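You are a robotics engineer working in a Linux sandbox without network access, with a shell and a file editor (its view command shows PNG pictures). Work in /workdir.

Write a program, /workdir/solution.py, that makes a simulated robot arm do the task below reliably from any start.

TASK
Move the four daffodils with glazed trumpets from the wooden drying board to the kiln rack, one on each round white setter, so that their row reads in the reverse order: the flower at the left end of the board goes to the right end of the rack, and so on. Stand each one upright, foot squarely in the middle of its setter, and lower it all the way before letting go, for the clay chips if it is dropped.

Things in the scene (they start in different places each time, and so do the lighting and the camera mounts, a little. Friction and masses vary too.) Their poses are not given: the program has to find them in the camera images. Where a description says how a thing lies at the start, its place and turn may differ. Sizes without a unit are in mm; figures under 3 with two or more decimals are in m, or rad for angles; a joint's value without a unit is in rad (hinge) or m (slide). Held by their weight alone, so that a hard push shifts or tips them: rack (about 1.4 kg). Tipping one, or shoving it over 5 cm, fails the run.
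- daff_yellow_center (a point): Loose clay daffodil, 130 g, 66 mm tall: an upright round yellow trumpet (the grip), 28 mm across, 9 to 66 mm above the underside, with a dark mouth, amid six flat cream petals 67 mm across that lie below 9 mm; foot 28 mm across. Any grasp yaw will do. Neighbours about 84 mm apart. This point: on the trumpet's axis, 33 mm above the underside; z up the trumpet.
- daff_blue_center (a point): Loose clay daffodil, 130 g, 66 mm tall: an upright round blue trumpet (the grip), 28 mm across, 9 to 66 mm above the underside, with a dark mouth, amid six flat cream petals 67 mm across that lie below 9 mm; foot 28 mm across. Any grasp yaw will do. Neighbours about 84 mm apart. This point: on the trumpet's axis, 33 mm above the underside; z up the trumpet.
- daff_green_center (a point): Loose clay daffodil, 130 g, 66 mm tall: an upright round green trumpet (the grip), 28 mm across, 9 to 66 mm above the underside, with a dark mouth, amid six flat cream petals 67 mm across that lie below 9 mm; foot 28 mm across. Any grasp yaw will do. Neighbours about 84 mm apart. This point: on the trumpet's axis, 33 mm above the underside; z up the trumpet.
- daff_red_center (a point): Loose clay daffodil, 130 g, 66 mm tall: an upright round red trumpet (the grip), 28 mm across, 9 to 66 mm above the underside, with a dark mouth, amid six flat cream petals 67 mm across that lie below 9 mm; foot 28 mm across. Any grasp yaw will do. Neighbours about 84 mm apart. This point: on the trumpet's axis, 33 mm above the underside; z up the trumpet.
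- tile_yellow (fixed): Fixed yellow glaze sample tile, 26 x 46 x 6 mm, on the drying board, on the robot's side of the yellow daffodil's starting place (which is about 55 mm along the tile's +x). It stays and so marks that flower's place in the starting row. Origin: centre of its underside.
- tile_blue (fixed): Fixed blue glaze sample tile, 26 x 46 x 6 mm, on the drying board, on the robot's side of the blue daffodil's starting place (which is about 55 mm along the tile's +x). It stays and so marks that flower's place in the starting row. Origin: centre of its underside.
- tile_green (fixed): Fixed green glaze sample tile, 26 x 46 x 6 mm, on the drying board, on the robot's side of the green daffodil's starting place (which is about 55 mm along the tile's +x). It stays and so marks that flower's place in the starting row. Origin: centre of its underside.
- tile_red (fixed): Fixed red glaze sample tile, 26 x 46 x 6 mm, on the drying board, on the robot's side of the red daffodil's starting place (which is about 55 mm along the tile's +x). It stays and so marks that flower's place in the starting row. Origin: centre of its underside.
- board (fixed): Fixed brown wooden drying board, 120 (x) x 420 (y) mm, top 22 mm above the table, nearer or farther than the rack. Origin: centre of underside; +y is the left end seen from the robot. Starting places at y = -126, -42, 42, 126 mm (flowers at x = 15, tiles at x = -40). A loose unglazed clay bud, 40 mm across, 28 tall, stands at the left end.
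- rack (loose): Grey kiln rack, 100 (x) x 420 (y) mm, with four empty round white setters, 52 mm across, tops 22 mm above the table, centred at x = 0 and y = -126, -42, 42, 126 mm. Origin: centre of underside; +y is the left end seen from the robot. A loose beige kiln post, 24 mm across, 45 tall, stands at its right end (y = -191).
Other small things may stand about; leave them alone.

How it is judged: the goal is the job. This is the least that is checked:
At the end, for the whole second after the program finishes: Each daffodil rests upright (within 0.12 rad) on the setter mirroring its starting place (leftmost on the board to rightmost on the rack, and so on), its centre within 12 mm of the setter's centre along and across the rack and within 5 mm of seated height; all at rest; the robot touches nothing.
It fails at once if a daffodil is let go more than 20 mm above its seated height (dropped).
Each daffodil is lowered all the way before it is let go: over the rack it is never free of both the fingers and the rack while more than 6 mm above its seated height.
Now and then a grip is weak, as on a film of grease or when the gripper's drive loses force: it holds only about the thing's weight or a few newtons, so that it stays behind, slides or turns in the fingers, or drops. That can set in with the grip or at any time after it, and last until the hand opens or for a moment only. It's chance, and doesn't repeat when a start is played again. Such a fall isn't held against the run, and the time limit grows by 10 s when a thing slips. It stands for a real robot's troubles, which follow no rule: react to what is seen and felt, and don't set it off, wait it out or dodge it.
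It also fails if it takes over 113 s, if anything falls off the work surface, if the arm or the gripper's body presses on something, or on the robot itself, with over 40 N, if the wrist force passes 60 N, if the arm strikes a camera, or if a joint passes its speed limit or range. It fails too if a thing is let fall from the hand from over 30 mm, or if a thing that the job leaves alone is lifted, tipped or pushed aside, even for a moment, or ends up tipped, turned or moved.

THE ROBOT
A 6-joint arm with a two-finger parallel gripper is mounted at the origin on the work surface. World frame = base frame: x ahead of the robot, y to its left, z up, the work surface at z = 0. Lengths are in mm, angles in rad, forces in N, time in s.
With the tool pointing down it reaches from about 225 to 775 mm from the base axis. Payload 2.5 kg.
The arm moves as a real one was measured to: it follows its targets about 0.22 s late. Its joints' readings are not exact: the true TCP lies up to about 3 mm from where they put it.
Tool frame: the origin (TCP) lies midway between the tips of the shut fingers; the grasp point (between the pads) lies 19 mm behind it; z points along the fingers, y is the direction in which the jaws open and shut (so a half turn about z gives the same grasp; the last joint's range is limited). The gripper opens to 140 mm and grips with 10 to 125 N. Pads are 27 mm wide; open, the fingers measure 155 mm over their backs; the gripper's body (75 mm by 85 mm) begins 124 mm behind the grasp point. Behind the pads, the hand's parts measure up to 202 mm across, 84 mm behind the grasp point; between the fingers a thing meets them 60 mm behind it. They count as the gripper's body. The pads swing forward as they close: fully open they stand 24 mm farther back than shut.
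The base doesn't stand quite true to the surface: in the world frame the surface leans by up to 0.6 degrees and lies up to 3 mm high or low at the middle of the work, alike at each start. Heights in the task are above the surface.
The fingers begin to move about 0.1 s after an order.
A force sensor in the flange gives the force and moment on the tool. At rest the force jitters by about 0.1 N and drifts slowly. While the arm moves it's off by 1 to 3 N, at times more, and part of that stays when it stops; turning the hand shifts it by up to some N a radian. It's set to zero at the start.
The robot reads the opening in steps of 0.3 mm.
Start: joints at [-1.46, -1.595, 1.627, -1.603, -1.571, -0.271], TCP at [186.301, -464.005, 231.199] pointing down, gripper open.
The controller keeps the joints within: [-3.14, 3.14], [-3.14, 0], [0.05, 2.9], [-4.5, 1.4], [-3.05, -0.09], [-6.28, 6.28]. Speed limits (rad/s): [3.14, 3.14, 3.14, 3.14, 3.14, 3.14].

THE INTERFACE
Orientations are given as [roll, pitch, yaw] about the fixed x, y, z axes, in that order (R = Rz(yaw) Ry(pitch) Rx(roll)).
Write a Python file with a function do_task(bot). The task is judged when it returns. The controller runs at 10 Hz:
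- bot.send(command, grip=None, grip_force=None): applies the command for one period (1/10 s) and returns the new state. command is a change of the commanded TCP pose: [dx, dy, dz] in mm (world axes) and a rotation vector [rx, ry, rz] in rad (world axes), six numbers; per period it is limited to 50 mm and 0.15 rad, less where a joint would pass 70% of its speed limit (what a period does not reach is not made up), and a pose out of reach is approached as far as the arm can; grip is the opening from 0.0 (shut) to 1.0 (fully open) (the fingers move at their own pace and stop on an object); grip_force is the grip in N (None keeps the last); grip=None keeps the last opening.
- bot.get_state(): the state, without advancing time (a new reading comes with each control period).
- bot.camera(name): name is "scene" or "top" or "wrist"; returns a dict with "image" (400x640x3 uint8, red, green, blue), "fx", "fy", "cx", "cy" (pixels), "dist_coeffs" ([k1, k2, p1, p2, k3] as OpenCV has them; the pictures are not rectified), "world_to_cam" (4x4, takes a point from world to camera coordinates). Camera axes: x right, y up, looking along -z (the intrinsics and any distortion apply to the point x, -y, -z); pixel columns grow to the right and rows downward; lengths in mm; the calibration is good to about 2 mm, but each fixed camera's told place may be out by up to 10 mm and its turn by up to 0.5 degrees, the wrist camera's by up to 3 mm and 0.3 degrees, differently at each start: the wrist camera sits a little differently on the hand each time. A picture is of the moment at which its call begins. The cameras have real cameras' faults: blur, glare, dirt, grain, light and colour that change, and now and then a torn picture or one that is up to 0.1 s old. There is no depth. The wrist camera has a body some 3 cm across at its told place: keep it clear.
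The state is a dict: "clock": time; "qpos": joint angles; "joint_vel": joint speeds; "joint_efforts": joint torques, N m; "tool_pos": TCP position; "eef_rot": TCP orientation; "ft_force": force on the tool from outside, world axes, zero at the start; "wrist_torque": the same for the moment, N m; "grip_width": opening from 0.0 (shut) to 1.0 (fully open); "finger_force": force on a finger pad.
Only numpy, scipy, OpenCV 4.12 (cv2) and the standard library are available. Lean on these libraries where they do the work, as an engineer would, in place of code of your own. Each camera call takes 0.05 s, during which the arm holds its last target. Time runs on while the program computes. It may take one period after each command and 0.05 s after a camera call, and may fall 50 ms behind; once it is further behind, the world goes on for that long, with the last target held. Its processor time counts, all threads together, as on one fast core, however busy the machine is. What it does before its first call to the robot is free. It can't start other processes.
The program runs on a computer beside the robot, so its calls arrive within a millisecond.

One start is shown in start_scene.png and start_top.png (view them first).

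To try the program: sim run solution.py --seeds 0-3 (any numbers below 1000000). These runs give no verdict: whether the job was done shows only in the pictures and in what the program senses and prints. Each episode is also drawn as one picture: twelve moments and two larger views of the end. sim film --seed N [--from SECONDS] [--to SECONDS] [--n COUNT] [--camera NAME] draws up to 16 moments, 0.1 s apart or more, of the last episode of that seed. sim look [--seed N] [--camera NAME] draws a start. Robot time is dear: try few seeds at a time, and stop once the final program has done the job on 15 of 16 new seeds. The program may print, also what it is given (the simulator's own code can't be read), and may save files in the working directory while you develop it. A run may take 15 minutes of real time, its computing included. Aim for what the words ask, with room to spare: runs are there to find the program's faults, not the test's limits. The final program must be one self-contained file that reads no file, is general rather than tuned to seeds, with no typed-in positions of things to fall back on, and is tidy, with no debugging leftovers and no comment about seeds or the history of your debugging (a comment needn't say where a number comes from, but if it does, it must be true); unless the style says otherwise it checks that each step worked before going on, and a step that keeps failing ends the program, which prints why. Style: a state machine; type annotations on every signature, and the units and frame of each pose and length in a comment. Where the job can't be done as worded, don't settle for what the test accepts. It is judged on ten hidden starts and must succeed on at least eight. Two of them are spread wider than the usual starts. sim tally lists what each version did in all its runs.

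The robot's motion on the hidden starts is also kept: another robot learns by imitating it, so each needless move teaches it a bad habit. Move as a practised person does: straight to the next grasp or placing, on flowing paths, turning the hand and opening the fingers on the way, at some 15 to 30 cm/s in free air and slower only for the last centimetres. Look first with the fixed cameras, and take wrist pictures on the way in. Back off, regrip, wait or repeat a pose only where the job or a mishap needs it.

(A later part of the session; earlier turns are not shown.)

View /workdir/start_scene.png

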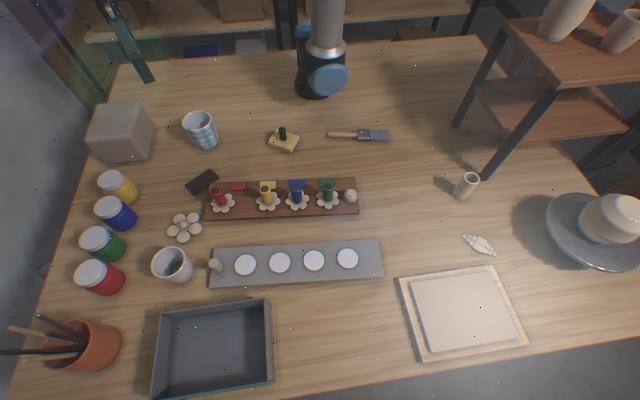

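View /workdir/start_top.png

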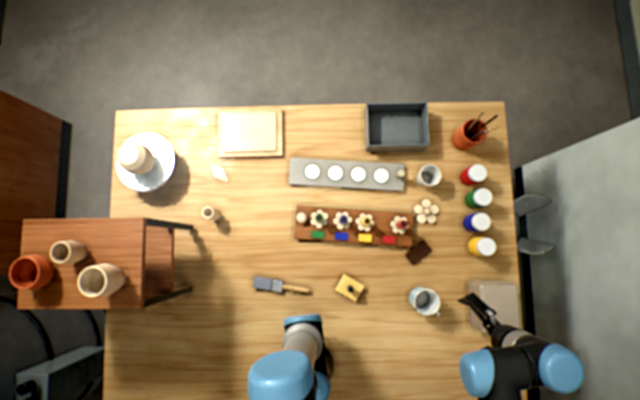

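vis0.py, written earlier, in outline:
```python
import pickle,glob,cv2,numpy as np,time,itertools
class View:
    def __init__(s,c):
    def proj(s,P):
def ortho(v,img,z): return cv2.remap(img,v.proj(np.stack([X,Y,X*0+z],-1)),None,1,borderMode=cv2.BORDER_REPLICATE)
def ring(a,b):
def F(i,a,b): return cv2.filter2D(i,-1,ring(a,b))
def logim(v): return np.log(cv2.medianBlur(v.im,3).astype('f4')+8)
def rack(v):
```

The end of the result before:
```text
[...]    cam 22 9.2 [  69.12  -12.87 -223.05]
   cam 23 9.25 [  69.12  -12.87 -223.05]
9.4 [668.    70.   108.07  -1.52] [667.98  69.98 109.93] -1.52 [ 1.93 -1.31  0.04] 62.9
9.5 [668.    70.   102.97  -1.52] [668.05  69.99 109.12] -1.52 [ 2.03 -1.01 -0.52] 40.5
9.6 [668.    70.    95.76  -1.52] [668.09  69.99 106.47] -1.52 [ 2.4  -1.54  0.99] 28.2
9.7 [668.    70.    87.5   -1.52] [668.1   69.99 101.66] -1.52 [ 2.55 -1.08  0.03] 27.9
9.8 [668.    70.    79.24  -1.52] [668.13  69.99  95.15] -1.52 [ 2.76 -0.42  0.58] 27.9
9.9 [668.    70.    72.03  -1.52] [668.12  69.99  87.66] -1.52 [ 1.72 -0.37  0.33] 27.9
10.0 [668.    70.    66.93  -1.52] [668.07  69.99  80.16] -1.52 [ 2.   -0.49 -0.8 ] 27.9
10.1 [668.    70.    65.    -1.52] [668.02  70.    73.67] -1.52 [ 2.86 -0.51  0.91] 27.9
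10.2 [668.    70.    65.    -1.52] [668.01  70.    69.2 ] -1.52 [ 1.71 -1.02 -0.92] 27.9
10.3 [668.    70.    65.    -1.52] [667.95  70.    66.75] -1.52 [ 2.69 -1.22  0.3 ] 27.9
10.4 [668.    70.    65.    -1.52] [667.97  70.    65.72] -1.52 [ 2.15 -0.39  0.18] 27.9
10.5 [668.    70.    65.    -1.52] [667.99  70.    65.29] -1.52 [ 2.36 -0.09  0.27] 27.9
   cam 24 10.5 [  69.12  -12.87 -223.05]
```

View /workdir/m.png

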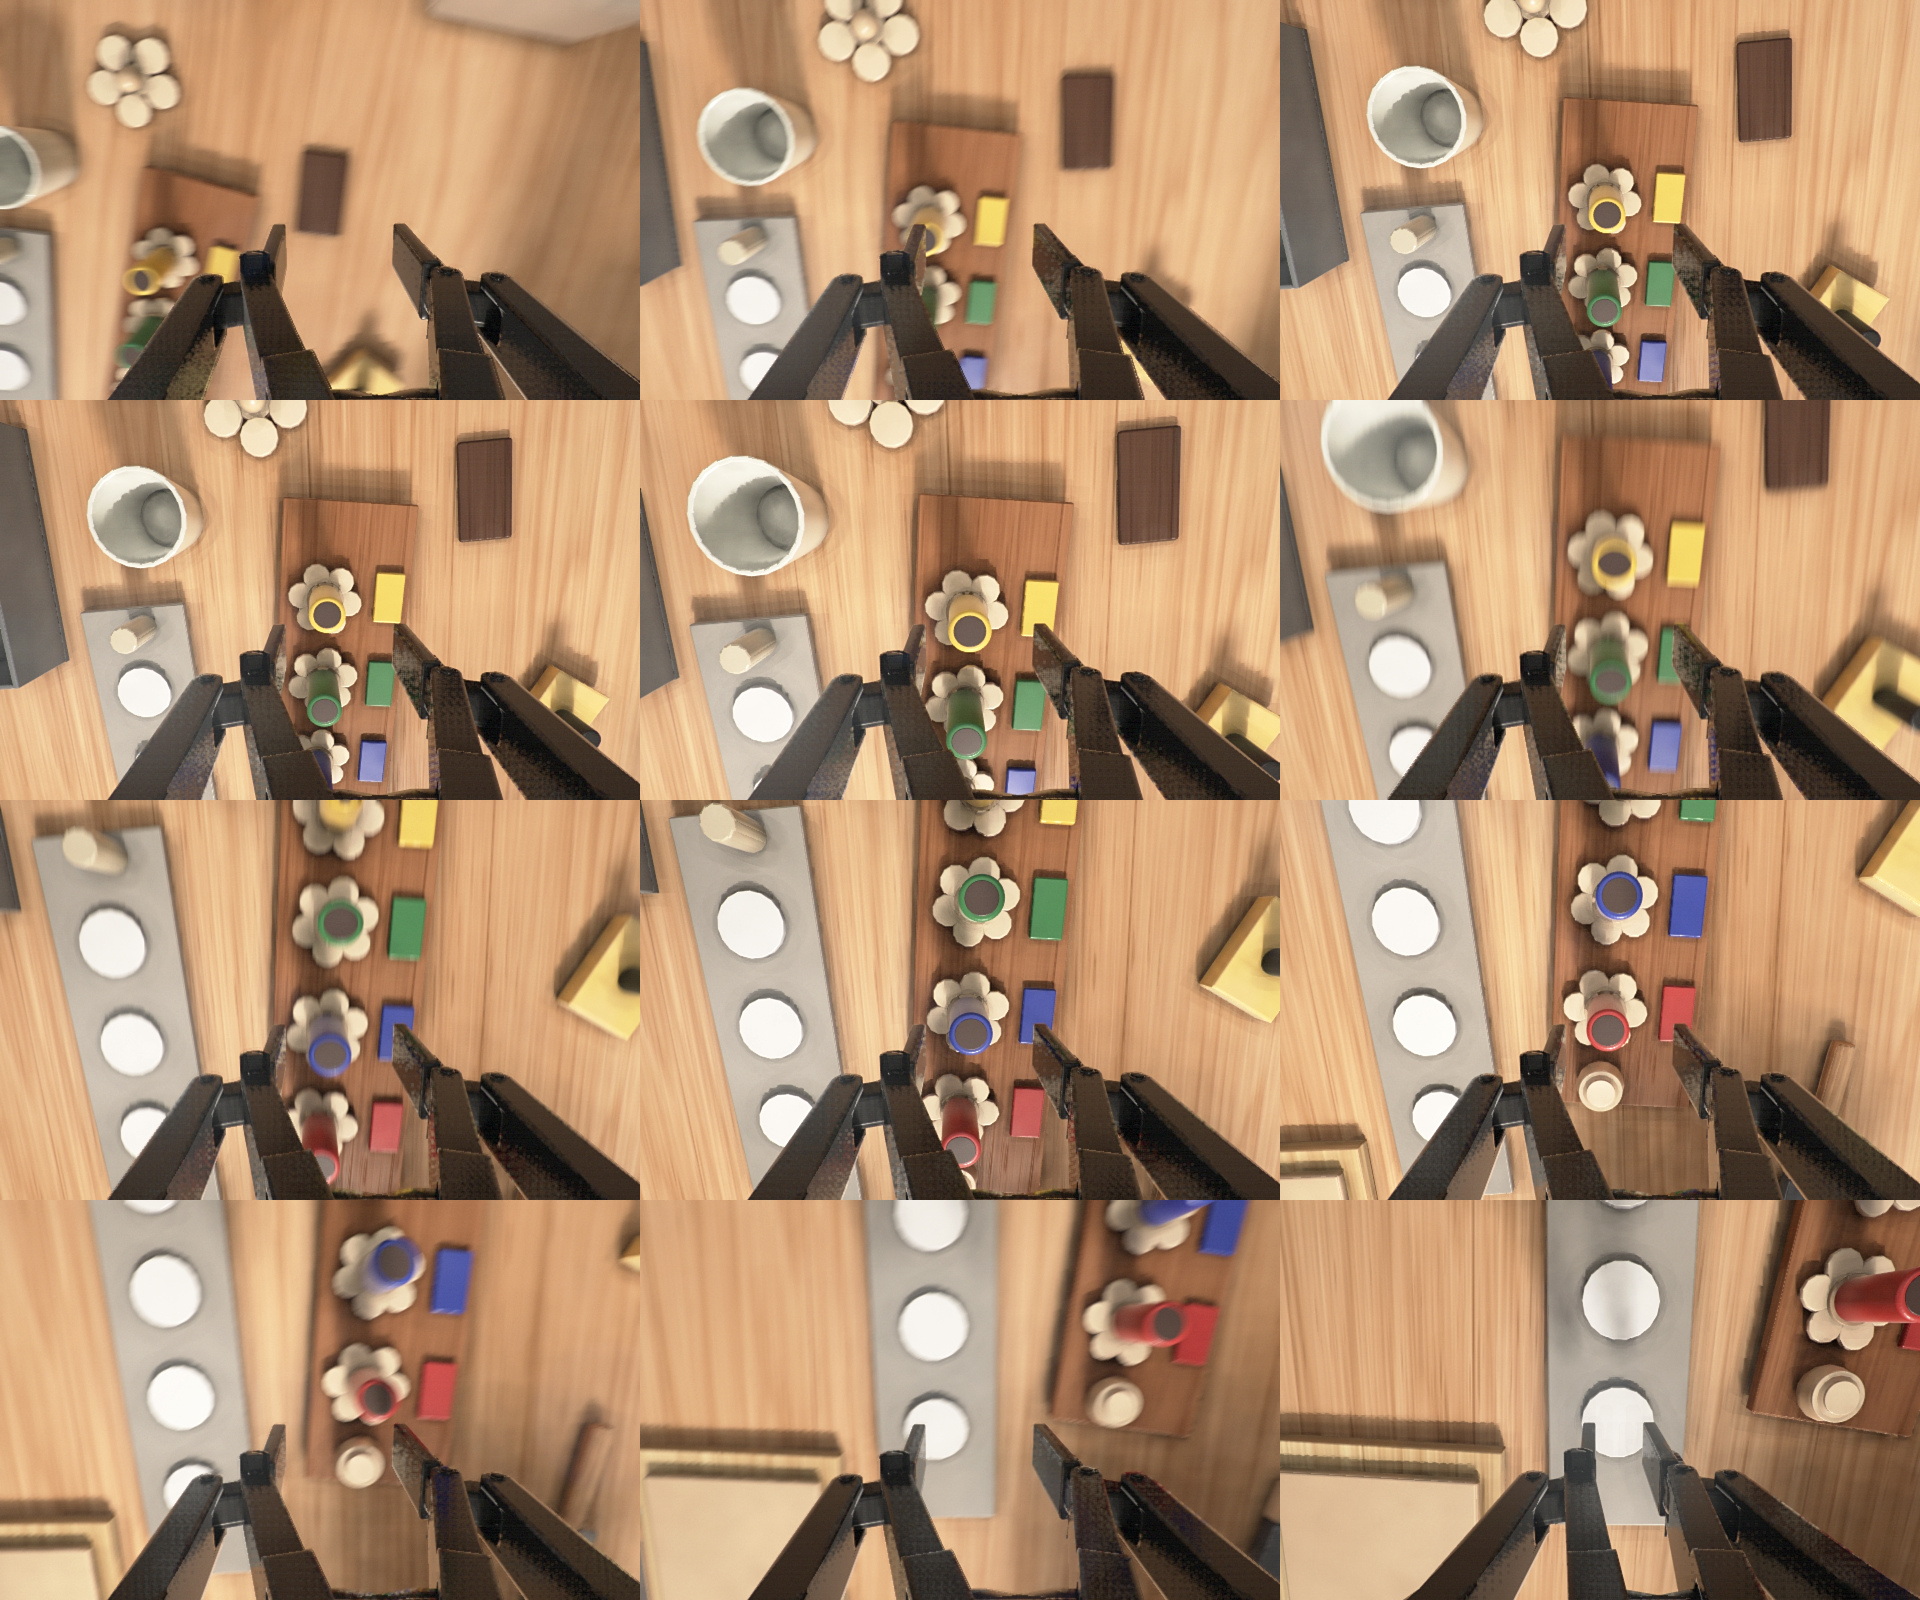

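```bash
cd /workdir; cat > vis1.py <<'E'
from vis0 import *
np.set_printoptions(precision=2,suppress=True,linewidth=200)
def tint(L,k):
    r,g,b=cv2.split(L)
    return [r-np.maximum(g,b),g-np.maximum(r,b),b-np.maximum(r,g),g-b-np.abs(r-g)*.5,-(g+b)/2][k]
def circle(v,k,p,rad,reach,res=.7):
    n=int((reach+rad+4)/res);a=np.arange(-n,n+1)*res
    x,y=np.meshgrid(a,a)
    L=np.log(cv2.remap(v.im,v.proj(np.stack([x+p[0],y+p[1],x*0+p[2]],-1)),None,1,borderMode=1).astype('f4')+8)
    f=cv2.GaussianBlur(tint(L,k),(0,0),.7/res)
    g=cv2.merge([cv2.Sobel(f,-1,1,0),cv2.Sobel(f,-1,0,1)])/(8*res);g/=np.linalg.norm(g,axis=2,keepdims=True)+.02
    m=int((rad+3)/res);x,y=x[n-m:n+m+1,n-m:n+m+1],y[n-m:n+m+1,n-m:n+m+1];r=np.hypot(x,y)+1e-6;w=np.exp(-.5*((r-rad)/.8)**2);w/=w.sum()
    s=cv2.matchTemplate(g,np.dstack([x/r*w,y/r*w]).astype('f4'),cv2.TM_CCORR)
    _,sc,_,l=cv2.minMaxLoc(s);c=np.array(l,float)+m
    th=np.arange(48)*np.pi/24;u=np.c_[np.cos(th),np.sin(th)];rs=rad+np.arange(-3,3.01,.2)
    for _ in range(2):
        P=cv2.remap(f,(c+u[:,None]*rs[None,:,None]/res).astype('f4'),None,cv2.INTER_CUBIC)
        d=np.gradient(P,axis=1);wt=np.clip(d-.6*d.max(1,keepdims=True),0,None)+1e-9;e=(wt*rs).sum(1)/wt.sum(1)
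        A=np.c_[u,np.ones(48)];w=(d.max(1)>.004)*1./(1+((e-np.median(e))/1.)**2)+1e-6
        for _ in range(4):
            z=np.linalg.lstsq(A*w[:,None],e*w,rcond=None)[0];er=e-A@z;w=(d.max(1)>.004)/(1+(er/.5)**2)+1e-6
        c=c+z[:2]/res
    return np.r_[p[:2]+(c-n)*res,z[2],sc,(w>.5).mean()]
if __name__=='__main__':
  L=pickle.load(open('d/hover.pkl','rb'))
  W=[(s,View(c)) for n,s,c in L if n=='wrist']
  T=[('y',3,[492,-267,88],11),('g',1,[500,-190,88],11),('b',2,[507,-106,88],11),('r',0,[512,-22,88],11)]+[('s',4,[672-y*.045,-57+y,22],26) for y in(-126,-42,42,126)]
  for nm,k,p,rad in T:
    print(nm,p)
    for i,(s,v) in enumerate(W):
        px=v.proj(np.array(p))
        if 20<px[0]<620 and 20<px[1]<380:
            t=time.time();r=circle(v,k,np.array(p,float),rad,18)
            if r[3]>.25:print('  ',i,r,px.round(),np.abs(s['joint_vel']).max().round(2),round(time.time()-t,3))
E
python3 vis1.py
```

```text
y [492, -267, 88]
   2 [ 493.14 -267.29    9.37    0.57    0.58] [ 70. 281.] 0.74 0.032
   3 [ 492.47 -267.3     9.22    0.55    0.58] [145. 281.] 0.81 0.004
   4 [ 498.2  -265.08   10.14    0.39    0.42] [222. 265.] 0.71 0.003
   5 [ 497.12 -265.48   10.12    0.51    0.5 ] [288. 238.] 0.47 0.003
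   6 [ 495.33 -266.2     9.88    0.7     1.  ] [325. 217.] 0.13 0.003
   7 [ 495.33 -266.13   10.09    0.76    1.  ] [331. 213.] 0.01 0.003
   8 [ 495.34 -266.11   10.1     0.76    1.  ] [331. 213.] 0.0 0.003
   9 [ 495.16 -266.1    10.22    0.77    1.  ] [334. 230.] 0.01 0.003
   10 [ 495.14 -266.22    9.9     0.72    1.  ] [335. 221.] 0.1 0.003
   11 [ 495.48 -265.54    8.5     0.29    0.69] [339. 162.] 0.26 0.003
   12 [ 474.13 -252.44   10.75    0.37    0.25] [344.  66.] 0.3 0.003
g [500, -190, 88]
   2 [ 497.62 -188.08    9.22    0.35    0.62] [ 53. 349.] 0.74 0.003
   3 [ 511.85 -210.05   11.72    0.42    0.27] [131. 354.] 0.81 0.003
   4 [ 504.04 -185.96   12.54    0.37    0.33] [212. 345.] 0.71 0.003
   6 [ 500.57 -187.37   10.21    0.71    1.  ] [319. 310.] 0.13 0.003
   7 [ 500.78 -187.27   10.28    0.74    1.  ] [325. 307.] 0.01 0.003
   8 [ 500.77 -187.27   10.28    0.74    1.  ] [325. 307.] 0.0 0.003
   9 [ 500.61 -187.12   10.37    0.73    1.  ] [327. 338.] 0.01 0.003
   10 [ 500.57 -187.56   10.28    0.74    1.  ] [327. 330.] 0.1 0.003
   11 [ 501.03 -188.79    8.95    0.53    0.69] [331. 279.] 0.26 0.003
   13 [ 499.88 -187.53    9.79    0.39    0.67] [340. 119.] 0.17 0.003
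   14 [ 499.64 -187.92   10.26    0.67    1.  ] [341.  95.] 0.01 0.003
   15 [ 499.65 -187.98   10.28    0.68    1.  ] [341.  94.] 0.0 0.003
b [507, -106, 88]
   12 [ 509.89 -104.54    9.73    0.7     0.67] [330. 317.] 0.3 0.003
   13 [ 509.66 -103.67    9.88    0.69    0.79] [333. 251.] 0.17 0.003
   14 [ 509.6  -103.57   10.22    0.76    1.  ] [334. 231.] 0.01 0.003
   15 [ 509.6  -103.57   10.24    0.76    1.  ] [334. 230.] 0.0 0.003
   16 [ 509.08 -103.8    10.22    0.73    1.  ] [342.  91.] 0.01 0.003
   17 [ 509.19 -103.68   10.04    0.61    1.  ] [350.  86.] 0.12 0.003
   18 [ 494.17 -126.35   13.05    0.3     0.31] [399.  57.] 0.34 0.003
r [512, -22, 88]
   13 [519.04 -21.46   9.89   0.44   0.56] [331. 365.] 0.17 0.003
   14 [519.81 -19.92  10.64   0.66   0.69] [332. 348.] 0.01 0.003
   15 [519.72 -19.98  10.57   0.66   0.77] [332. 347.] 0.0 0.003
   16 [519.38 -20.48  10.29   0.74   0.92] [339. 227.] 0.01 0.003
   17 [519.24 -20.55  10.1    0.65   0.94] [346. 222.] 0.12 0.003
   18 [503.15 -36.53  12.58   0.38   0.21] [389. 197.] 0.34 0.003
   19 [518.32 -20.82   8.74   0.42   0.65] [462. 157.] 0.46 0.003
   20 [518.76 -20.3    8.99   0.71   0.62] [539. 120.] 0.41 0.003
   21 [518.59 -19.83  10.09   0.75   1.  ] [587. 100.] 0.13 0.003
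   22 [518.43 -19.88  10.31   0.75   1.  ] [595.  96.] 0.01 0.003
   23 [518.43 -19.89  10.34   0.75   1.  ] [595.  96.] 0.01 0.003
s [677.67, -183, 22]
   4 [ 676.37 -180.08   27.41    0.77    0.52] [ 61. 304.] 0.71 0.006
   5 [ 676.23 -179.72   26.93    0.79    0.62] [111. 298.] 0.47 0.006
   6 [ 676.79 -179.79   26.27    0.84    1.  ] [138. 291.] 0.13 0.006
   7 [ 676.99 -179.71   26.11    0.84    0.98] [142. 289.] 0.01 0.006
   8 [ 677.   -179.7    26.11    0.84    0.98] [143. 289.] 0.0 0.006
   9 [ 676.97 -179.59   26.15    0.84    0.98] [121. 311.] 0.01 0.006
   10 [ 676.82 -179.97   26.37    0.83    0.98] [120. 305.] 0.1 0.006
   11 [ 676.51 -180.01   26.94    0.81    0.52] [117. 264.] 0.26 0.005
   12 [ 675.78 -179.41   26.98    0.78    0.44] [113. 198.] 0.3 0.005
   13 [ 675.55 -179.98   26.59    0.84    0.83] [109. 140.] 0.17 0.005
   14 [ 675.73 -180.36   26.06    0.86    0.88] [107. 122.] 0.01 0.005
   15 [ 675.73 -180.38   26.03    0.85    0.88] [107. 121.] 0.0 0.005
s [673.89, -99, 22]
   4 [672.44 -95.53  27.63   0.73   0.5 ] [ 69. 374.] 0.71 0.005
   5 [673.78 -95.37  26.39   0.45   0.46] [124. 371.] 0.47 0.006
   11 [671.84 -96.7   27.72   0.47   0.46] [137. 353.] 0.26 0.006
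   12 [672.65 -96.16  26.93   0.8    0.42] [133. 294.] 0.3 0.006
   13 [672.53 -96.31  26.47   0.83   0.9 ] [129. 242.] 0.17 0.006
   14 [672.5  -96.2   26.01   0.84   0.98] [128. 226.] 0.01 0.006
   15 [672.49 -96.16  25.99   0.84   0.96] [128. 225.] 0.0 0.006
   16 [671.89 -96.4   26.     0.85   0.88] [122. 118.] 0.01 0.005
   17 [671.86 -96.19  26.2    0.86   0.92] [127. 114.] 0.12 0.006
   18 [672.07 -95.65  26.9    0.81   0.62] [162.  87.] 0.34 0.006
   19 [673.13 -95.17  26.75   0.78   0.65] [223.  46.] 0.46 0.006
s [670.11, -15, 22]
   13 [669.15 -13.15  26.29   0.48   0.44] [148. 333.] 0.17 0.006
   14 [669.38 -12.04  25.92   0.58   0.6 ] [147. 319.] 0.01 0.006
   15 [669.55 -12.15  25.76   0.57   0.69] [147. 318.] 0.0 0.006
   16 [668.69 -12.37  25.96   0.86   1.  ] [142. 223.] 0.01 0.006
   17 [668.46 -12.35  26.15   0.86   1.  ] [146. 218.] 0.12 0.006
   18 [667.98 -12.03  26.83   0.8    0.52] [178. 195.] 0.34 0.006
   19 [668.3  -11.64  27.32   0.78   0.46] [232. 158.] 0.46 0.006
   20 [668.07 -11.41  26.72   0.81   0.6 ] [291. 122.] 0.41 0.006
   21 [667.88 -11.65  25.84   0.85   1.  ] [327. 102.] 0.13 0.006
   22 [667.75 -11.74  25.7    0.8    1.  ] [334.  99.] 0.01 0.006
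   23 [667.75 -11.74  25.7    0.8    1.  ] [334.  99.] 0.01 0.006
   24 [667.55 -11.83  25.65   0.79   1.  ] [337.  95.] 0.01 0.006
s [666.33, 69, 22]
   16 [664.38  71.95  26.87   0.53   0.6 ] [160. 316.] 0.01 0.006
   17 [664.77  71.82  26.38   0.5    0.65] [164. 312.] 0.12 0.006
   18 [664.8   71.64  26.22   0.37   0.31] [192. 291.] 0.34 0.006
   19 [665.73  72.25  25.87   0.39   0.35] [241. 258.] 0.46 0.005
   20 [664.21  71.74  26.28   0.72   0.65] [293. 226.] 0.41 0.006
   21 [664.53  72.09  25.78   0.84   1.  ] [326. 208.] 0.13 0.006
   22 [664.61  72.12  25.66   0.79   1.  ] [332. 205.] 0.01 0.006
   23 [664.61  72.13  25.66   0.78   1.  ] [332. 205.] 0.01 0.006
   24 [664.43  72.05  25.58   0.56   0.73] [335. 218.] 0.01 0.006
```

```bash
cd /workdir; cat > p1.py <<'E'
"""Move four clay daffodils from the drying board to the kiln rack, reversing their row.

The fixed cameras find the rack and the row, the wrist camera refines both on the way in and
watches the flower in the hand, and the wrist force tells when it is seated.

Units and frames: lengths in mm, angles in rad, forces in N, times in s. Points and poses are in
the world (robot base) frame unless a comment names another one.
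"""
from __future__ import annotations

import itertools
from dataclasses import dataclass, field
from enum import Enum, auto
from typing import Any, Callable, Iterator, Optional

import cv2
import numpy as np
from scipy.ndimage import gaussian_filter1d
from scipy.optimize import differential_evolution, least_squares
from scipy.spatial.transform import Rotation

cv2.setNumThreads(1)
Array = np.ndarray

# Sizes of the things, mm.
COLOURS = ("red", "green", "blue", "yellow")
SHELF_Z = 22.0                                  # board top and setter tops above the table
SLOTS = np.array([-126.0, -42.0, 42.0, 126.0])  # along board or rack (own y), right to left
SETTER_RADIUS = 26.0
FLOWER_HEIGHT = 66.0                            # mouth above the foot
TRUMPET_RADIUS = 14.0
MOUTH_RADIUS = 10.25
PETAL_RADIUS = 33.5
PETAL_TOP = 9.0                                 # above the foot

# The hand and its motion.
PERIOD = 0.1          # s
FULL_OPENING = 140.0  # mm
OPENING = 70.0        # mm between the pads on the way to and from a trumpet
GRIP_FORCE = 16.0     # N
GRIP_HEIGHT = 23.0    # mm, TCP above the foot of a held flower
CLEAR_Z = 116.0       # mm, world height of the empty TCP over standing flowers
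HIGH_Z = 155.0        # mm, world height of the TCP over the clutter and for searching
LOW_LIFT = 54.0       # mm, foot above the shelf height when a flower goes round the others
HIGH_LIFT = 85.0      # mm, the same when it has to pass over them
SPEED = 260.0         # mm/s in free air
NEAR_SPEED = 120.0    # mm/s on the last centimetres
TOUCH_SPEED = 16.0    # mm/s while feeling for the setter
ACCELERATION = 800.0  # mm/s^2
TURN_SPEED = 0.9      # rad/s
TOUCH_FORCE = 3.5     # N, rise of the upward wrist force that means contact
CENTRED = 5.0         # mm, largest accepted distance of a flower from its setter's middle
MAX_TRIES = 5         # grasps or searches per flower

UP = np.array([0.0, 0.0, 1.0])


class Failure(Exception):
    """A step that cannot be made to work; the text says why."""


def at_height(point: Array, z: float) -> Array:
    """The world point (mm) at height z over `point`."""
    return np.array([point[0], point[1], z])


def unit(vector: Array) -> Array:
    return vector / max(float(np.linalg.norm(vector)), 1e-9)


def flat_distance(a: Array, b: Array) -> float:
    """Horizontal distance (mm) of two world points."""
    return float(np.hypot(a[0] - b[0], a[1] - b[1]))


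def row_points(pose: Array) -> Array:
    """World xy (mm) of the four slots of a row at `pose` = world [x mm, y mm, yaw rad]."""
    return pose[:2] + np.outer(SLOTS, [-np.sin(pose[2]), np.cos(pose[2])])


# ---------------------------------------------------------------------------------- pictures

class View:
    """One calibrated picture."""

    def __init__(self, shot: dict[str, Any]) -> None:
        self.image = shot["image"]
        self.to_camera = np.asarray(shot["world_to_cam"], float)  # 4x4, mm
        self.to_world = np.linalg.inv(self.to_camera)
        self.eye = self.to_world[:3, 3]                           # world, mm
        self.lens = [float(shot[key]) for key in ("fx", "fy", "cx", "cy")]
        self.distortion = [float(k) for k in shot["dist_coeffs"]]

    def project(self, points: Array) -> Array:
        """Pixels [column, row] of world points (..., 3; mm). Quicker than OpenCV's for grids."""
        pose = self.to_camera.astype(np.float32)
        local = np.asarray(points, np.float32) @ pose[:3, :3].T + pose[:3, 3]
        x, y = -local[..., 0] / local[..., 2], local[..., 1] / local[..., 2]
        k1, k2, p1, p2, k3 = self.distortion
        fx, fy, cx, cy = self.lens
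        r2 = np.minimum(x * x + y * y, 2.0)
        gain = 1 + r2 * (k1 + r2 * (k2 + r2 * k3))
        return np.stack([(x * gain + 2 * p1 * x * y + p2 * (r2 + 2 * x * x)) * fx + cx,
                         (y * gain + 2 * p2 * x * y + p1 * (r2 + 2 * y * y)) * fy + cy], -1)

    def shows(self, point: Array, margin: float) -> bool:
        """Whether a world point (mm) is at least `margin` pixels inside the picture."""
        pixel = self.project(point)
        return bool(np.all(pixel > margin) and np.all(pixel < np.array(self.image.shape[1::-1]) - margin))

    def sample(self, layers: Array, points: Array) -> Array:
        """Values of the picture-sized `layers` at a grid of world points (rows, columns, 3; mm)."""
        return cv2.remap(layers, self.project(points), None, cv2.INTER_LINEAR,
                         borderMode=cv2.BORDER_REPLICATE)


def log_colour(image: Array) -> Array:
    """Log RGB, in which differences do not depend on the brightness of the light."""
    return np.log(image.astype(np.float32) + 8.0)


def tint(log_rgb: Array, colour: str) -> Array:
    """How strongly each pixel leans to one of the glaze colours."""
    red, green, blue = cv2.split(log_rgb)
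    if colour == "red":
        return red - np.maximum(green, blue)
    if colour == "green":
        return green - np.maximum(red, blue)
    if colour == "blue":
        return blue - np.maximum(red, green)
    return green - blue - np.abs(red - green)


def glaze(log_rgb: Array, colour: str) -> Array:
    """0..1: how surely each white-balanced pixel shows that glaze and not wood or clay."""
    start, span = {"red": (0.35, 0.4), "green": (-0.03, 0.2),
                   "blue": (0.05, 0.3), "yellow": (0.12, 0.35)}[colour]
    return np.clip((tint(log_rgb, colour) - start) / span, 0.0, 1.0)


# Plan view of the arm's reach ahead of the robot: world x down the rows, world y along them, mm.
CELL = 3.0
PLAN_X, PLAN_Y = np.meshgrid(np.arange(200.0, 820.0, CELL), np.arange(-520.0, 520.0, CELL), indexing="ij")


def plan_view(view: View, layers: Array, z: float) -> Array:
    """`layers` resampled on the plan grid at world height z (mm)."""
    return view.sample(layers, np.dstack([PLAN_X, PLAN_Y, np.full_like(PLAN_X, z)]))


def ring_mean(plan: Array, inner: float, outer: float) -> Array:
    """Mean of a plan view over a ring (radii in mm) round every cell."""
    cells = int(outer / CELL) + 1
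    radius = np.hypot(*np.mgrid[-cells:cells + 1, -cells:cells + 1]) * CELL
    kernel = ((radius >= inner) & (radius <= outer)).astype(np.float32)
    return cv2.filter2D(plan, -1, kernel / kernel.sum())


def plan_shift(plan: Array, shift: Array) -> Array:
    """A plan view moved by world [x, y] (mm)."""
    move = np.array([[1.0, 0.0, shift[1] / CELL], [0.0, 1.0, shift[0] / CELL]])
    return cv2.warpAffine(plan, move, plan.shape[1::-1])


def plan_peaks(plan: Array, count: int) -> list[tuple[float, Array]]:
    """The highest separate peaks of a plan view, as (value, world xy in mm)."""
    plan, peaks = plan.copy(), []
    for _ in range(count):
        cell = np.unravel_index(plan.argmax(), plan.shape)
        peaks.append((float(plan[cell]), np.array([PLAN_X[cell], PLAN_Y[cell]])))
        plan[np.hypot(PLAN_X - PLAN_X[cell], PLAN_Y - PLAN_Y[cell]) < 40.0] = 0.0
    return peaks


def find_rack(view: View) -> tuple[float, Array]:
    """The best row of four bright, even discs: (score up to 1, world [x mm, y mm, yaw rad])."""
    grey = plan_view(view, log_colour(cv2.medianBlur(view.image, 3)), SHELF_Z).mean(axis=2)
    disc, rim = ring_mean(grey, 0, 21), ring_mean(grey, 31, 42)
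    unevenness = ring_mean(grey ** 2, 0, 21) - disc ** 2 + ring_mean(grey ** 2, 31, 42) - rim ** 2
    setter = (disc - rim) / np.sqrt((disc - rim) ** 2 + 2 * unevenness + 0.002)
    best = (-1.0, np.zeros(3))
    for yaw in np.arange(-0.8, 0.8, 0.02):
        score = sum(plan_shift(setter, -slot) for slot in row_points(np.array([0.0, 0.0, yaw]))) / 4
        cell = np.unravel_index(score.argmax(), score.shape)
        if score[cell] > best[0]:
            best = (float(score[cell]), np.array([PLAN_X[cell], PLAN_Y[cell], yaw]))
    return best


def colour_cast(view: View, rack: Array) -> Array:
    """The light's colour in log RGB, read off the grey rack at world [x mm, y mm, yaw rad]."""
    across = np.array([np.cos(rack[2]), np.sin(rack[2])])
    spots = row_points(rack)[:, None] + np.array([-40.0, -36.0, 36.0, 40.0])[:, None] * across
    grey = log_colour(view.sample(view.image, np.dstack([spots, np.full((4, 4), SHELF_Z)])))
    return np.median((grey - grey.mean(axis=2, keepdims=True)).reshape(-1, 3), axis=0)


def flower_evidence(view: View, cast: Array) -> Array:
    """Plan view, a layer per colour: a glazed trumpet standing in a ring of bright petals."""
    log_rgb = log_colour(cv2.medianBlur(view.image, 3)) - cast
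    glazes = cv2.merge([glaze(log_rgb, colour) for colour in COLOURS])
    trumpet = sum(plan_view(view, glazes, SHELF_Z + height) for height in (18.0, 30.0, 42.0)) / 3
    blue = plan_view(view, log_rgb, SHELF_Z + PETAL_TOP)[..., 2].copy()
    petals = np.clip((ring_mean(blue, 17, 30) - ring_mean(blue, 38, 46)) / 0.6, 0.0, 1.0)
    return ring_mean(trumpet, 0, 10) * petals[..., None]


def find_row(evidence: Array) -> Optional[list[tuple[str, Array]]]:
    """The likeliest row of one flower of each colour, right to left: (colour, world xy in mm)."""
    best_score, best = 0.0, None
    for choice in itertools.product(*(plan_peaks(evidence[..., k], 4) for k in range(4))):
        strengths = np.array([strength for strength, _ in choice])
        points = np.array([point for _, point in choice])
        order = np.argsort(points[:, 1])
        steps = np.diff(points[order], axis=0)
        gaps = np.linalg.norm(steps, axis=1)
        if strengths.min() < 0.03 or gaps.min() < 50.0 or gaps.max() > 170.0:
            continue
        irregularity = np.linalg.norm(steps - 84.0 * unit(steps.sum(axis=0)), axis=1).sum()
        score = np.sqrt(strengths).sum() - irregularity / 250.0
        if score > best_score:
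            best_score, best = score, [(COLOURS[k], points[k]) for k in order]
    return best


@dataclass
class Circle:
    centre: Array     # world, mm, on the plane in which it was sought
    radius: float     # mm
    contrast: float   # 0..1
    roundness: float  # share of the edge that lies on the fitted circle


def find_circle(view: View, colour: Optional[str], guess: Array, radius: float, reach: float) -> Circle:
    """Fit a level circle within `reach` (mm) of the world point `guess` (mm), at its height.

    With a colour it is a dull mouth inside a rim of that glaze, without one a bright disc.
    """
    step = 0.7  # mm per cell of the rectified patch
    half, ring_half = int((reach + radius + 4) / step), int((radius + 3) / step)
    x, y = np.meshgrid(*[np.arange(-half, half + 1) * step] * 2)
    patch = log_colour(view.sample(view.image, np.dstack([x, y, 0 * x]) + guess))
    rising = cv2.GaussianBlur(tint(patch, colour) if colour else -patch[..., 1:].mean(axis=2), (0, 0), 1.0)

    slope = cv2.merge([cv2.Sobel(rising, -1, 1, 0), cv2.Sobel(rising, -1, 0, 1)]) / (8 * step)
    slope /= np.linalg.norm(slope, axis=2, keepdims=True) + 0.02
    outward = np.dstack(np.meshgrid(*[np.arange(-ring_half, ring_half + 1) * step] * 2))
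    distance = np.linalg.norm(outward, axis=2, keepdims=True) + 1e-6
    band = np.exp(-0.5 * ((distance - radius) / 0.8) ** 2)
    template = (outward / distance * band / band.sum()).astype(np.float32)
    _, contrast, _, corner = cv2.minMaxLoc(cv2.matchTemplate(slope, template, cv2.TM_CCORR))
    centre = np.array(corner, float) + ring_half  # cells

    angles = np.linspace(0, 2 * np.pi, 48, endpoint=False)
    spokes = np.column_stack([np.cos(angles), np.sin(angles)])
    radii = radius + np.linspace(-3.0, 3.0, 31)
    design = np.column_stack([spokes, np.ones(len(spokes))])
    for _ in range(2):
        cells = (centre + spokes[:, None] * radii[:, None] / step).astype(np.float32)
        rise = np.gradient(cv2.remap(rising, cells, None, cv2.INTER_CUBIC), axis=1)
        steepest = rise.max(axis=1)
        edges = np.average(np.broadcast_to(radii, rise.shape), axis=1,
                           weights=np.maximum(rise - 0.6 * steepest[:, None], 0.0) + 1e-9)
        weights = (steepest > 0.003) / (1 + (edges - np.median(edges)) ** 2) + 1e-6
        for _ in range(4):
            fit = np.linalg.lstsq(design * weights[:, None], edges * weights, rcond=None)[0]
            weights = (steepest > 0.003) / (1 + ((edges - design @ fit) / 0.5) ** 2) + 1e-6
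        centre += fit[:2] / step
    return Circle(guess + np.append((centre - half) * step, 0.0), float(fit[2]), contrast,
                  float(np.mean(weights > 0.5)))


# ------------------------------------------------------------------------------------ motion

def smooth_path(corners: list[Array], rounding: float) -> Array:
    """World points about 1 mm apart along a polyline, its corners rounded over `rounding` mm."""
    points = np.array(corners)
    arc = np.append(0.0, np.cumsum(np.linalg.norm(np.diff(points, axis=0), axis=1) + 1e-6))
    samples = np.linspace(0.0, arc[-1], max(int(arc[-1]), 4))
    line = np.column_stack([np.interp(samples, arc, axis) for axis in points.T])
    pad = int(4 * rounding) + 1
    padded = np.pad(line, ((pad, pad), (0, 0)), mode="reflect", reflect_type="odd")
    return gaussian_filter1d(padded, rounding, axis=0)[pad:-pad]


def schedule(path: Array, end_speed: float) -> Array:
    """Times (s) at which to pass a path's points: easy in bends, slow on the last centimetres."""
    moves = np.diff(path, axis=0)
    steps = np.linalg.norm(moves, axis=1) + 1e-9
    bends = np.linalg.norm(np.diff(moves / steps[:, None], axis=0), axis=1) / steps[1:]  # 1/mm
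    limits = np.concatenate([[0.0], np.sqrt(1.5 * ACCELERATION / (bends + 1e-9)), [end_speed]])
    arc = np.append(0.0, np.cumsum(steps))
    squared = np.minimum(limits, np.where(arc[-1] - arc < 40.0, NEAR_SPEED, SPEED)) ** 2
    ramp = 2 * ACCELERATION * arc
    squared = np.minimum.accumulate(squared - ramp) + ramp
    squared = np.minimum.accumulate((squared + ramp)[::-1])[::-1] - ramp
    speeds = np.sqrt(np.maximum(squared, 1e-6))
    return np.append(0.0, np.cumsum(2 * steps / (speeds[1:] + speeds[:-1])))


def pointing_down(yaw: float) -> Rotation:
    """The tool's world orientation, pointing down with its x axis at `yaw` (rad)."""
    return Rotation.from_euler("xyz", [np.pi, 0.0, yaw])


class Arm:
    """Keeps the commanded TCP pose and streams paths to the controller."""

    def __init__(self, bot: Any) -> None:
        self.bot = bot
        self.state = bot.get_state()
        self.target = self.position.copy()                          # commanded TCP, world, mm
        self.turn = Rotation.from_euler("xyz", self.state["eef_rot"])  # commanded, world
        self.opening = FULL_OPENING                                 # commanded, mm
        self.speed = 0.0                                            # measured, mm/s

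    @property
    def position(self) -> Array:
        """Measured TCP, world, mm."""
        return np.asarray(self.state["tool_pos"], float)

    @property
    def width(self) -> float:
        """Measured opening, mm."""
        return float(self.state["grip_width"]) * FULL_OPENING

    @property
    def force(self) -> Array:
        """Force on the tool, world axes, N."""
        return np.asarray(self.state["ft_force"], float)

    def step(self, target: Optional[Array] = None, turn: Optional[Rotation] = None) -> None:
        """Command a world pose (mm) for one period; what is left out is held."""
        target = self.target if target is None else target
        turn = self.turn if turn is None else turn
        before, clock = self.position, self.state["clock"]
        command = np.append(target - self.target, (turn * self.turn.inv()).as_rotvec())
        self.state = self.bot.send(command, self.opening / FULL_OPENING, GRIP_FORCE)
        self.target, self.turn = np.array(target), turn
        self.speed = float(np.linalg.norm(self.position - before)) / max(self.state["clock"] - clock, PERIOD)

    def look(self, camera: str) -> View:
        return View(self.bot.camera(camera))

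    def settle(self) -> None:
        """Let the lagging arm catch up with its target."""
        for _ in range(8):
            if np.linalg.norm(self.position - self.target) < 1.0:
                return
            self.step()

    def follow(self, path: Array, turn: Optional[Rotation] = None, end_speed: float = 0.0,
               aim: Optional[Callable[[], Array]] = None) -> Iterator[float]:
        """Move along a world path (mm), yielding the time left (s) after every period.

        The hand takes up `turn` on the way. `aim` gives the latest world xy (mm) of the path's end.
        """
        times, first_turn = schedule(path, end_speed), self.turn
        swing = np.zeros(3) if turn is None else (turn * first_turn.inv()).as_rotvec()
        times *= max(1.0, 2.0 * np.linalg.norm(swing) / TURN_SPEED / times[-1])
        elapsed, shift, clock = 0.0, np.zeros(3), self.bot.get_state()["clock"] - PERIOD
        while True:
            now = self.bot.get_state()["clock"]
            elapsed += float(np.clip(now - clock, PERIOD, 1.5 * PERIOD))
            clock = now
            lacking = np.zeros(2) if aim is None else aim()[:2] - path[-1, :2] - shift[:2]
            shift[:2] += np.clip(lacking, -6.0, 6.0)
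            share = min(elapsed / (0.8 * times[-1]), 1.0)
            self.step(np.array([np.interp(elapsed, times, axis) for axis in path.T]) + shift,
                      Rotation.from_rotvec(swing * share ** 2 * (3 - 2 * share)) * first_turn)
            yield max(times[-1] - elapsed, 0.0)
            if elapsed >= times[-1] and np.abs(lacking).max() <= 6.0:
                return

    def move(self, corners: list[Array], turn: Optional[Rotation] = None) -> None:
        """Move from the present target through world points (mm)."""
        for _ in self.follow(smooth_path([self.target, *corners], 12.0), turn):
            pass


E
cat > p2.py <<'E'
# ------------------------------------------------------------------- what is known of the scene

@dataclass
class Sighting:
    """A wrist camera's line of sight to the middle of a circle."""
    point: Array  # world, mm
    ray: Array    # world direction, scaled to 1 mm of height
    error: float  # expected error, mm


def sighting(view: View, circle: Circle, arm: Arm) -> Sighting:
    """Sightings count for less when the arm moves, the circle is far off or its edge is poor."""
    ray = view.eye - circle.centre
    error = (0.4 + 0.015 * arm.speed + 0.008 * flat_distance(circle.centre, arm.position)
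             + 4.0 * (1.0 - circle.roundness) ** 2)
    return Sighting(circle.centre, ray / ray[2], error)


@dataclass
class Flower:
    colour: str
    slot: int                 # index of its setter in SLOTS
    foot: Array               # middle of its underside, world, mm
    sightings: list[Sighting] = field(default_factory=list)  # of its mouth, since it last moved
    placed: bool = False
    tries: int = 0

    def observe(self, view: View, arm: Arm, reach: float) -> bool:
        """Refine `foot` from the mouth, sought within `reach` (mm); whether it was seen."""
        mouth = self.foot + FLOWER_HEIGHT * UP
        if not view.shows(mouth, 25):
            return False
        circle = find_circle(view, self.colour, mouth, MOUTH_RADIUS, reach)
        if circle.contrast < 0.4 or circle.roundness < 0.55 or not -1.5 < circle.radius - MOUTH_RADIUS < 0.9:
            return False
        self.sightings.append(sighting(view, circle, arm))
        points = np.array([seen.point[:2] for seen in self.sightings])
        errors = np.array([seen.error for seen in self.sightings])
        apart = np.linalg.norm(points[:, None] - points, axis=2)
        typical = (np.minimum(apart, 4.0) @ errors ** -2).argmin()
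        self.foot[:2] = np.average(points, axis=0, weights=errors ** -2 / (1 + (apart[typical] / 2.0) ** 2))
        return True

    def put_at(self, foot: Array) -> None:
        """Take it to stand at a new world point (mm)."""
        self.foot, self.sightings = np.array(foot, float), []


@dataclass
class Rack:
    pose: Array                # world [x mm, y mm, yaw rad]
    height: float = SHELF_Z    # world height of the setter tops, mm
    sightings: list[tuple[int, Sighting]] = field(default_factory=list)

    def setter(self, slot: int) -> Array:
        """Middle of a setter's top, world, mm."""
        return at_height(row_points(self.pose)[slot], self.height)

    def observe(self, view: View, arm: Arm, empty: list[int]) -> None:
        """Refine the pose from those of the empty setters that the picture shows."""
        known = len(self.sightings)
        for slot in empty:
            if view.shows(self.setter(slot), 30):
                circle = find_circle(view, None, self.setter(slot), SETTER_RADIUS, 22.0 if known < 4 else 10.0)
                if circle.contrast > 0.55 and circle.roundness > 0.5 and abs(circle.radius - SETTER_RADIUS) < 1.5:
                    self.sightings.append((slot, sighting(view, circle, arm)))
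        if len(self.sightings) == known:
            return
        slots = [slot for slot, _ in self.sightings]
        points = np.array([seen.point for _, seen in self.sightings])
        rays = np.array([seen.ray[:2] for _, seen in self.sightings])
        errors = np.array([[seen.error] for _, seen in self.sightings])
        yaw = self.pose[2]

        def misfit(guess: Array) -> Array:
            """`guess` is world [x mm, y mm, yaw rad, height mm]."""
            hits = points[:, :2] + rays * (guess[3] - points[:, 2:])
            return np.append((hits - row_points(guess)[slots]) / errors,
                             [(guess[2] - yaw) / 0.05, (guess[3] - SHELF_Z) / 2.0])

        fit = least_squares(misfit, np.append(self.pose, self.height), loss="soft_l1",
                            x_scale=[1.0, 1.0, 0.01, 1.0], max_nfev=8).x
        self.pose, self.height = fit[:3], float(fit[3])


def carry_path(start: Array, end: Array, across: Array, others: list[Array]) -> Array:
    """A low TCP path between world points (mm) that bows round the flowers standing at `others`.

    `across` is the level unit vector across the rows. With no way round, it leads over them.
    """
    share = np.linspace(0.0, 1.0, 30)[:, None]
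    outward = across * np.sign((end - start) @ across)
    straight = start + share * (end - start)
    bows = [straight + 3 * share * (1 - share) * (leave * (1 - share) - arrive * share) * outward
            for leave, arrive in itertools.product(np.arange(0.0, 121.0, 20.0), repeat=2)]
    clear = [bow for bow in bows
             if all(np.linalg.norm(bow[:, :2] - other[:2], axis=1).min() > PETAL_RADIUS + TRUMPET_RADIUS + 14.0
                    for other in others)]
    track = min(clear, key=lambda bow: np.linalg.norm(np.diff(bow, axis=0), axis=1).sum(), default=straight)
    z = SHELF_Z + GRIP_HEIGHT + (LOW_LIFT if clear else HIGH_LIFT)
    return smooth_path([start, *(at_height(point, z) for point in track), end], 11.0)


# ------------------------------------------------------------------------- the state machine

class State(Enum):
    SURVEY = auto()
    CHOOSE = auto()
    REACH = auto()
    GRASP = auto()
    CARRY = auto()
    SEAT = auto()
    RELEASE = auto()
    SEARCH = auto()
    FINISH = auto()
    DONE = auto()


class Job:
    """One method per state; each checks its own step and returns the state to go on with."""

    def __init__(self, bot: Any) -> None:
        self.arm = Arm(bot)
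        self.rack = Rack(np.zeros(3))
        self.flowers: list[Flower] = []
        self.flower: Flower                      # the one being moved
        self.unchecked: Optional[Flower] = None  # set down, but not yet seen standing there
        self.down = self.arm.turn                # the hand's working orientation, world
        self.across = np.zeros(3)                # level unit vector across the rows, world
        self.grip_offset = np.zeros(3)           # TCP minus the held flower's foot, world, mm
        self.held_mouth = np.zeros(4)            # its mouth in the wrist camera's frame, mm, homogeneous

    def run(self) -> None:
        steps = {State.SURVEY: self.survey, State.CHOOSE: self.choose, State.REACH: self.reach,
                 State.GRASP: self.grasp, State.CARRY: self.carry, State.SEAT: self.seat,
                 State.RELEASE: self.release, State.SEARCH: self.search, State.FINISH: self.finish}
        state = State.SURVEY
        while state is not State.DONE:
            state = steps[state]()

    def empty_slots(self) -> list[int]:
        return [flower.slot for flower in self.flowers if not flower.placed]

    def survey(self) -> State:
        """Find the rack and the row of flowers with the fixed cameras."""
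        for _ in range(4):
            views = [self.arm.look(camera) for camera in ("scene", "top")]
            racks = [find_rack(view) for view in views]
            best_score, best = max(racks, key=lambda found: found[0])
            usable = [(view, pose) for view, (score, pose) in zip(views, racks)
                      if score > 0.7 and flat_distance(pose, best) < 40.0]
            if not usable:
                continue
            self.rack.pose = np.mean([pose for _, pose in usable], axis=0)
            row = find_row(sum(plan_shift(flower_evidence(view, colour_cast(view, pose)), self.rack.pose - pose)
                               for view, pose in usable) / len(usable))
            if row is None:
                continue
            self.flowers = [Flower(colour, 3 - place, at_height(point, SHELF_Z))
                            for place, (colour, point) in enumerate(row)]
            along = row[-1][1] - row[0][1]
            yaw = (np.arctan2(-along[0], along[1]) + self.rack.pose[2]) / 2
            self.across = np.array([np.cos(yaw), np.sin(yaw), 0.0])
            self.down = pointing_down(yaw - np.pi / 2)  # the jaws open across the rows
            return State.CHOOSE
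        raise Failure("the fixed cameras do not show the rack and a row of four daffodils")

    def choose(self) -> State:
        """Take the next flower from the right end, the one nearest to where the hand starts."""
        waiting = [flower for flower in self.flowers if not flower.placed]
        if not waiting:
            return State.FINISH
        self.flower = waiting[0]
        return State.REACH

    def check_placed(self, view: View) -> None:
        """See from the rising hand whether the flower just let go stands in its setter's middle."""
        flower = self.unchecked
        if flower is not None and flower.observe(view, self.arm, 12.0):
            miss = flat_distance(flower.foot, self.rack.setter(flower.slot))
            print(f"{flower.colour}: {miss:.1f} mm from the middle of its setter")
            self.unchecked = None

    def reach(self) -> State:
        """Bring the open fingers round the trumpet, steering by wrist pictures on the way in."""
        arm, flower = self.arm, self.flower
        flower.tries += 1
        if flower.tries > MAX_TRIES:
            raise Failure(f"the {flower.colour} daffodil is not in place after {MAX_TRIES} tries")
        arm.opening = OPENING
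        corners = [arm.target, at_height(arm.target, max(arm.target[2], CLEAR_Z)),
                   at_height(flower.foot, HIGH_Z if arm.target[2] > HIGH_Z else CLEAR_Z),
                   flower.foot + GRIP_HEIGHT * UP]
        path = smooth_path(corners, 18.0)
        for tick, left in enumerate(arm.follow(path, self.down, aim=lambda: flower.foot)):
            if left < 1.4 and tick % 2 == 0:
                view = arm.look("wrist")
                self.rack.observe(view, arm, self.empty_slots())
                for other in self.flowers:
                    if not other.placed:
                        other.observe(view, arm, 10.0 if other.sightings else 22.0)
        return State.GRASP

    def grasp(self) -> State:
        """Close on the trumpet and note just how the flower sits in the hand."""
        arm, flower = self.arm, self.flower
        arm.step()
        arm.opening = 0.0
        for _ in range(12):
            width = arm.width
            arm.step()
            if arm.width < OPENING - 10.0 and abs(arm.width - width) < 1.0:
                break
        if abs(arm.width - 2 * TRUMPET_RADIUS) > 5.0:
            return State.SEARCH
        flower.put_at(at_height(arm.position, flower.foot[2]))
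        for _ in range(3):
            view = arm.look("wrist")
            if flower.observe(view, arm, 12.0):
                self.rack.observe(view, arm, self.empty_slots())
                self.grip_offset = arm.position - flower.foot
                self.held_mouth = view.to_camera @ np.append(flower.foot + FLOWER_HEIGHT * UP, 1.0)
                print("grip", flower.colour, self.grip_offset.round(1), arm.width, self.rack.pose, self.rack.height)
                return State.CARRY
        return State.SEARCH

    def carry(self) -> State:
        arm, flower = self.arm, self.flower
        others = [other.foot for other in self.flowers if other is not flower]

        def goal() -> Array:
            return self.rack.setter(flower.slot) + self.grip_offset + 7.0 * UP

        path = carry_path(arm.target, goal(), self.across, others)
        for tick, left in enumerate(arm.follow(path, end_speed=TOUCH_SPEED, aim=goal)):
            if tick % 2 == 0:
                view = arm.look("wrist")
                mouth = (view.to_world @ self.held_mouth)[:3]
                c = find_circle(view, flower.colour, mouth, MOUTH_RADIUS, 12.0)
                print("  held", arm.state["clock"], (c.centre - mouth).round(1), round(c.radius, 2), round(c.contrast, 2), round(c.roundness, 2))
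                if left < 0.8:
                    self.rack.observe(view, arm, [s for s in self.empty_slots() if s != flower.slot])
            if arm.width < 20:
                return State.SEARCH
        return State.SEAT

    def seat(self) -> State:
        arm, flower = self.arm, self.flower
        forces = [arm.force[2]]
        floor = arm.target[2] - 18.0
        while arm.target[2] > floor:
            arm.step(arm.target - TOUCH_SPEED * PERIOD * UP)
            if arm.force[2] - np.median(forces) > TOUCH_FORCE:
                arm.step(at_height(arm.target, arm.position[2] + 0.5))
                return State.RELEASE
            forces.append(arm.force[2])
        return State.RELEASE

    def release(self) -> State:
        arm, flower = self.arm, self.flower
        arm.opening = OPENING
        for _ in range(10):
            arm.step()
            if arm.width > 40:
                break
        flower.put_at(self.rack.setter(flower.slot))
        flower.placed = True
        self.unchecked = flower
        self.check_placed(arm.look("wrist"))
        return State.CHOOSE

    def search(self) -> State:
        arm = self.arm
        arm.step(arm.position)
        arm.opening = OPENING
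        arm.move([at_height(arm.target, HIGH_Z)])
        arm.opening = 140
        arm.settle()
        for n in ("wrist", "scene", "top"):
            arm.look(n)
        raise Failure("lost")

    def finish(self) -> State:
        self.arm.move([at_height(self.arm.target, CLEAR_Z)])
        self.arm.settle()
        for n in ("wrist", "scene", "top"):
            self.arm.look(n)
        return State.DONE


def do_task(bot: Any) -> None:
    try:
        Job(bot).run()
    except Failure as failure:
        print(f"Stopped: {failure}")
E
cat > wrap.py <<'E'


_do = do_task
def do_task(bot):
    import pickle, time
    log = []
    class P:
        def get_state(s): return bot.get_state()
        def send(s, c, g=None, f=None):
            st = bot.send(c, g, f); log.append(('cmd', st, (np.array(c), g))); return st
        def camera(s, n):
            st = bot.get_state(); c = bot.camera(n); log.append((n, st, c)); return c
    try: _do(P())
    finally:
        name = f'd/run{time.time_ns()}.pkl'; print(name); pickle.dump(log, open(name, 'wb'))
E
cat p1.py p2.py > solution.py; cat solution.py wrap.py > dev.py
cat > t1.py <<'E'
from solution import *
import pickle,glob,time
np.set_printoptions(precision=2,suppress=True,linewidth=200)
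for f in sorted(glob.glob('d/start*')):
    d=pickle.load(open(f,'rb'))
    class B:
        def get_state(s):return d['s']
        def camera(s,n):return d[n][0]
    j=Job(B());t=time.time();j.survey();print(j.rack.pose,[(f.colour[0],*map(int,f.foot[:2])) for f in j.flowers],round(time.time()-t,2))
E
python3 t1.py
```

```text
[416.  114.5   0. ] [('b', 611, -85), ('y', 605, -1), ('r', 596, 80), ('g', 587, 170)] 0.38
[672.5  -56.5    0.04] [('y', 494, -268), ('g', 497, -190), ('b', 506, -106), ('r', 518, -22)] 0.43
[470.     2.    -0.06] [('y', 662, -94), ('r', 665, -16), ('b', 659, 71), ('g', 656, 161)] 0.27
[444.5   54.5   -0.09] [('g', 605, -133), ('r', 611, -46), ('b', 617, 35), ('y', 617, 122)] 0.43
[653.   107.    -0.08] [('g', 473, -76), ('y', 479, 5), ('r', 488, 86), ('b', 491, 179)] 0.43
[ 662.   -134.5    -0.07] [('r', 500, -277), ('g', 503, -154), ('b', 515, -73), ('y', 521, 11)] 0.43
[662.   108.5   -0.02] [('y', 482, -58), ('b', 485, 26), ('r', 491, 107), ('g', 488, 194)] 0.42
[461.    32.     0.08] [('y', 656, -1), ('g', 647, 80), ('r', 641, 164), ('b', 638, 254)] 0.39
[656.    86.    -0.02] [('y', 488, 32), ('b', 482, 128), ('g', 479, 212), ('r', 479, 290)] 0.42
[476.    26.     0.07] [('b', 647, -103), ('r', 656, -22), ('y', 659, 68), ('g', 665, 149)] 0.38
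[629.    92.    -0.06] [('r', 461, -97), ('y', 464, -10), ('g', 473, 71), ('b', 479, 158)] 0.26
[ 642.5  -166.      0.06] [('r', 479, -316), ('b', 491, -196), ('y', 497, -109), ('g', 503, -31)] 0.44
```

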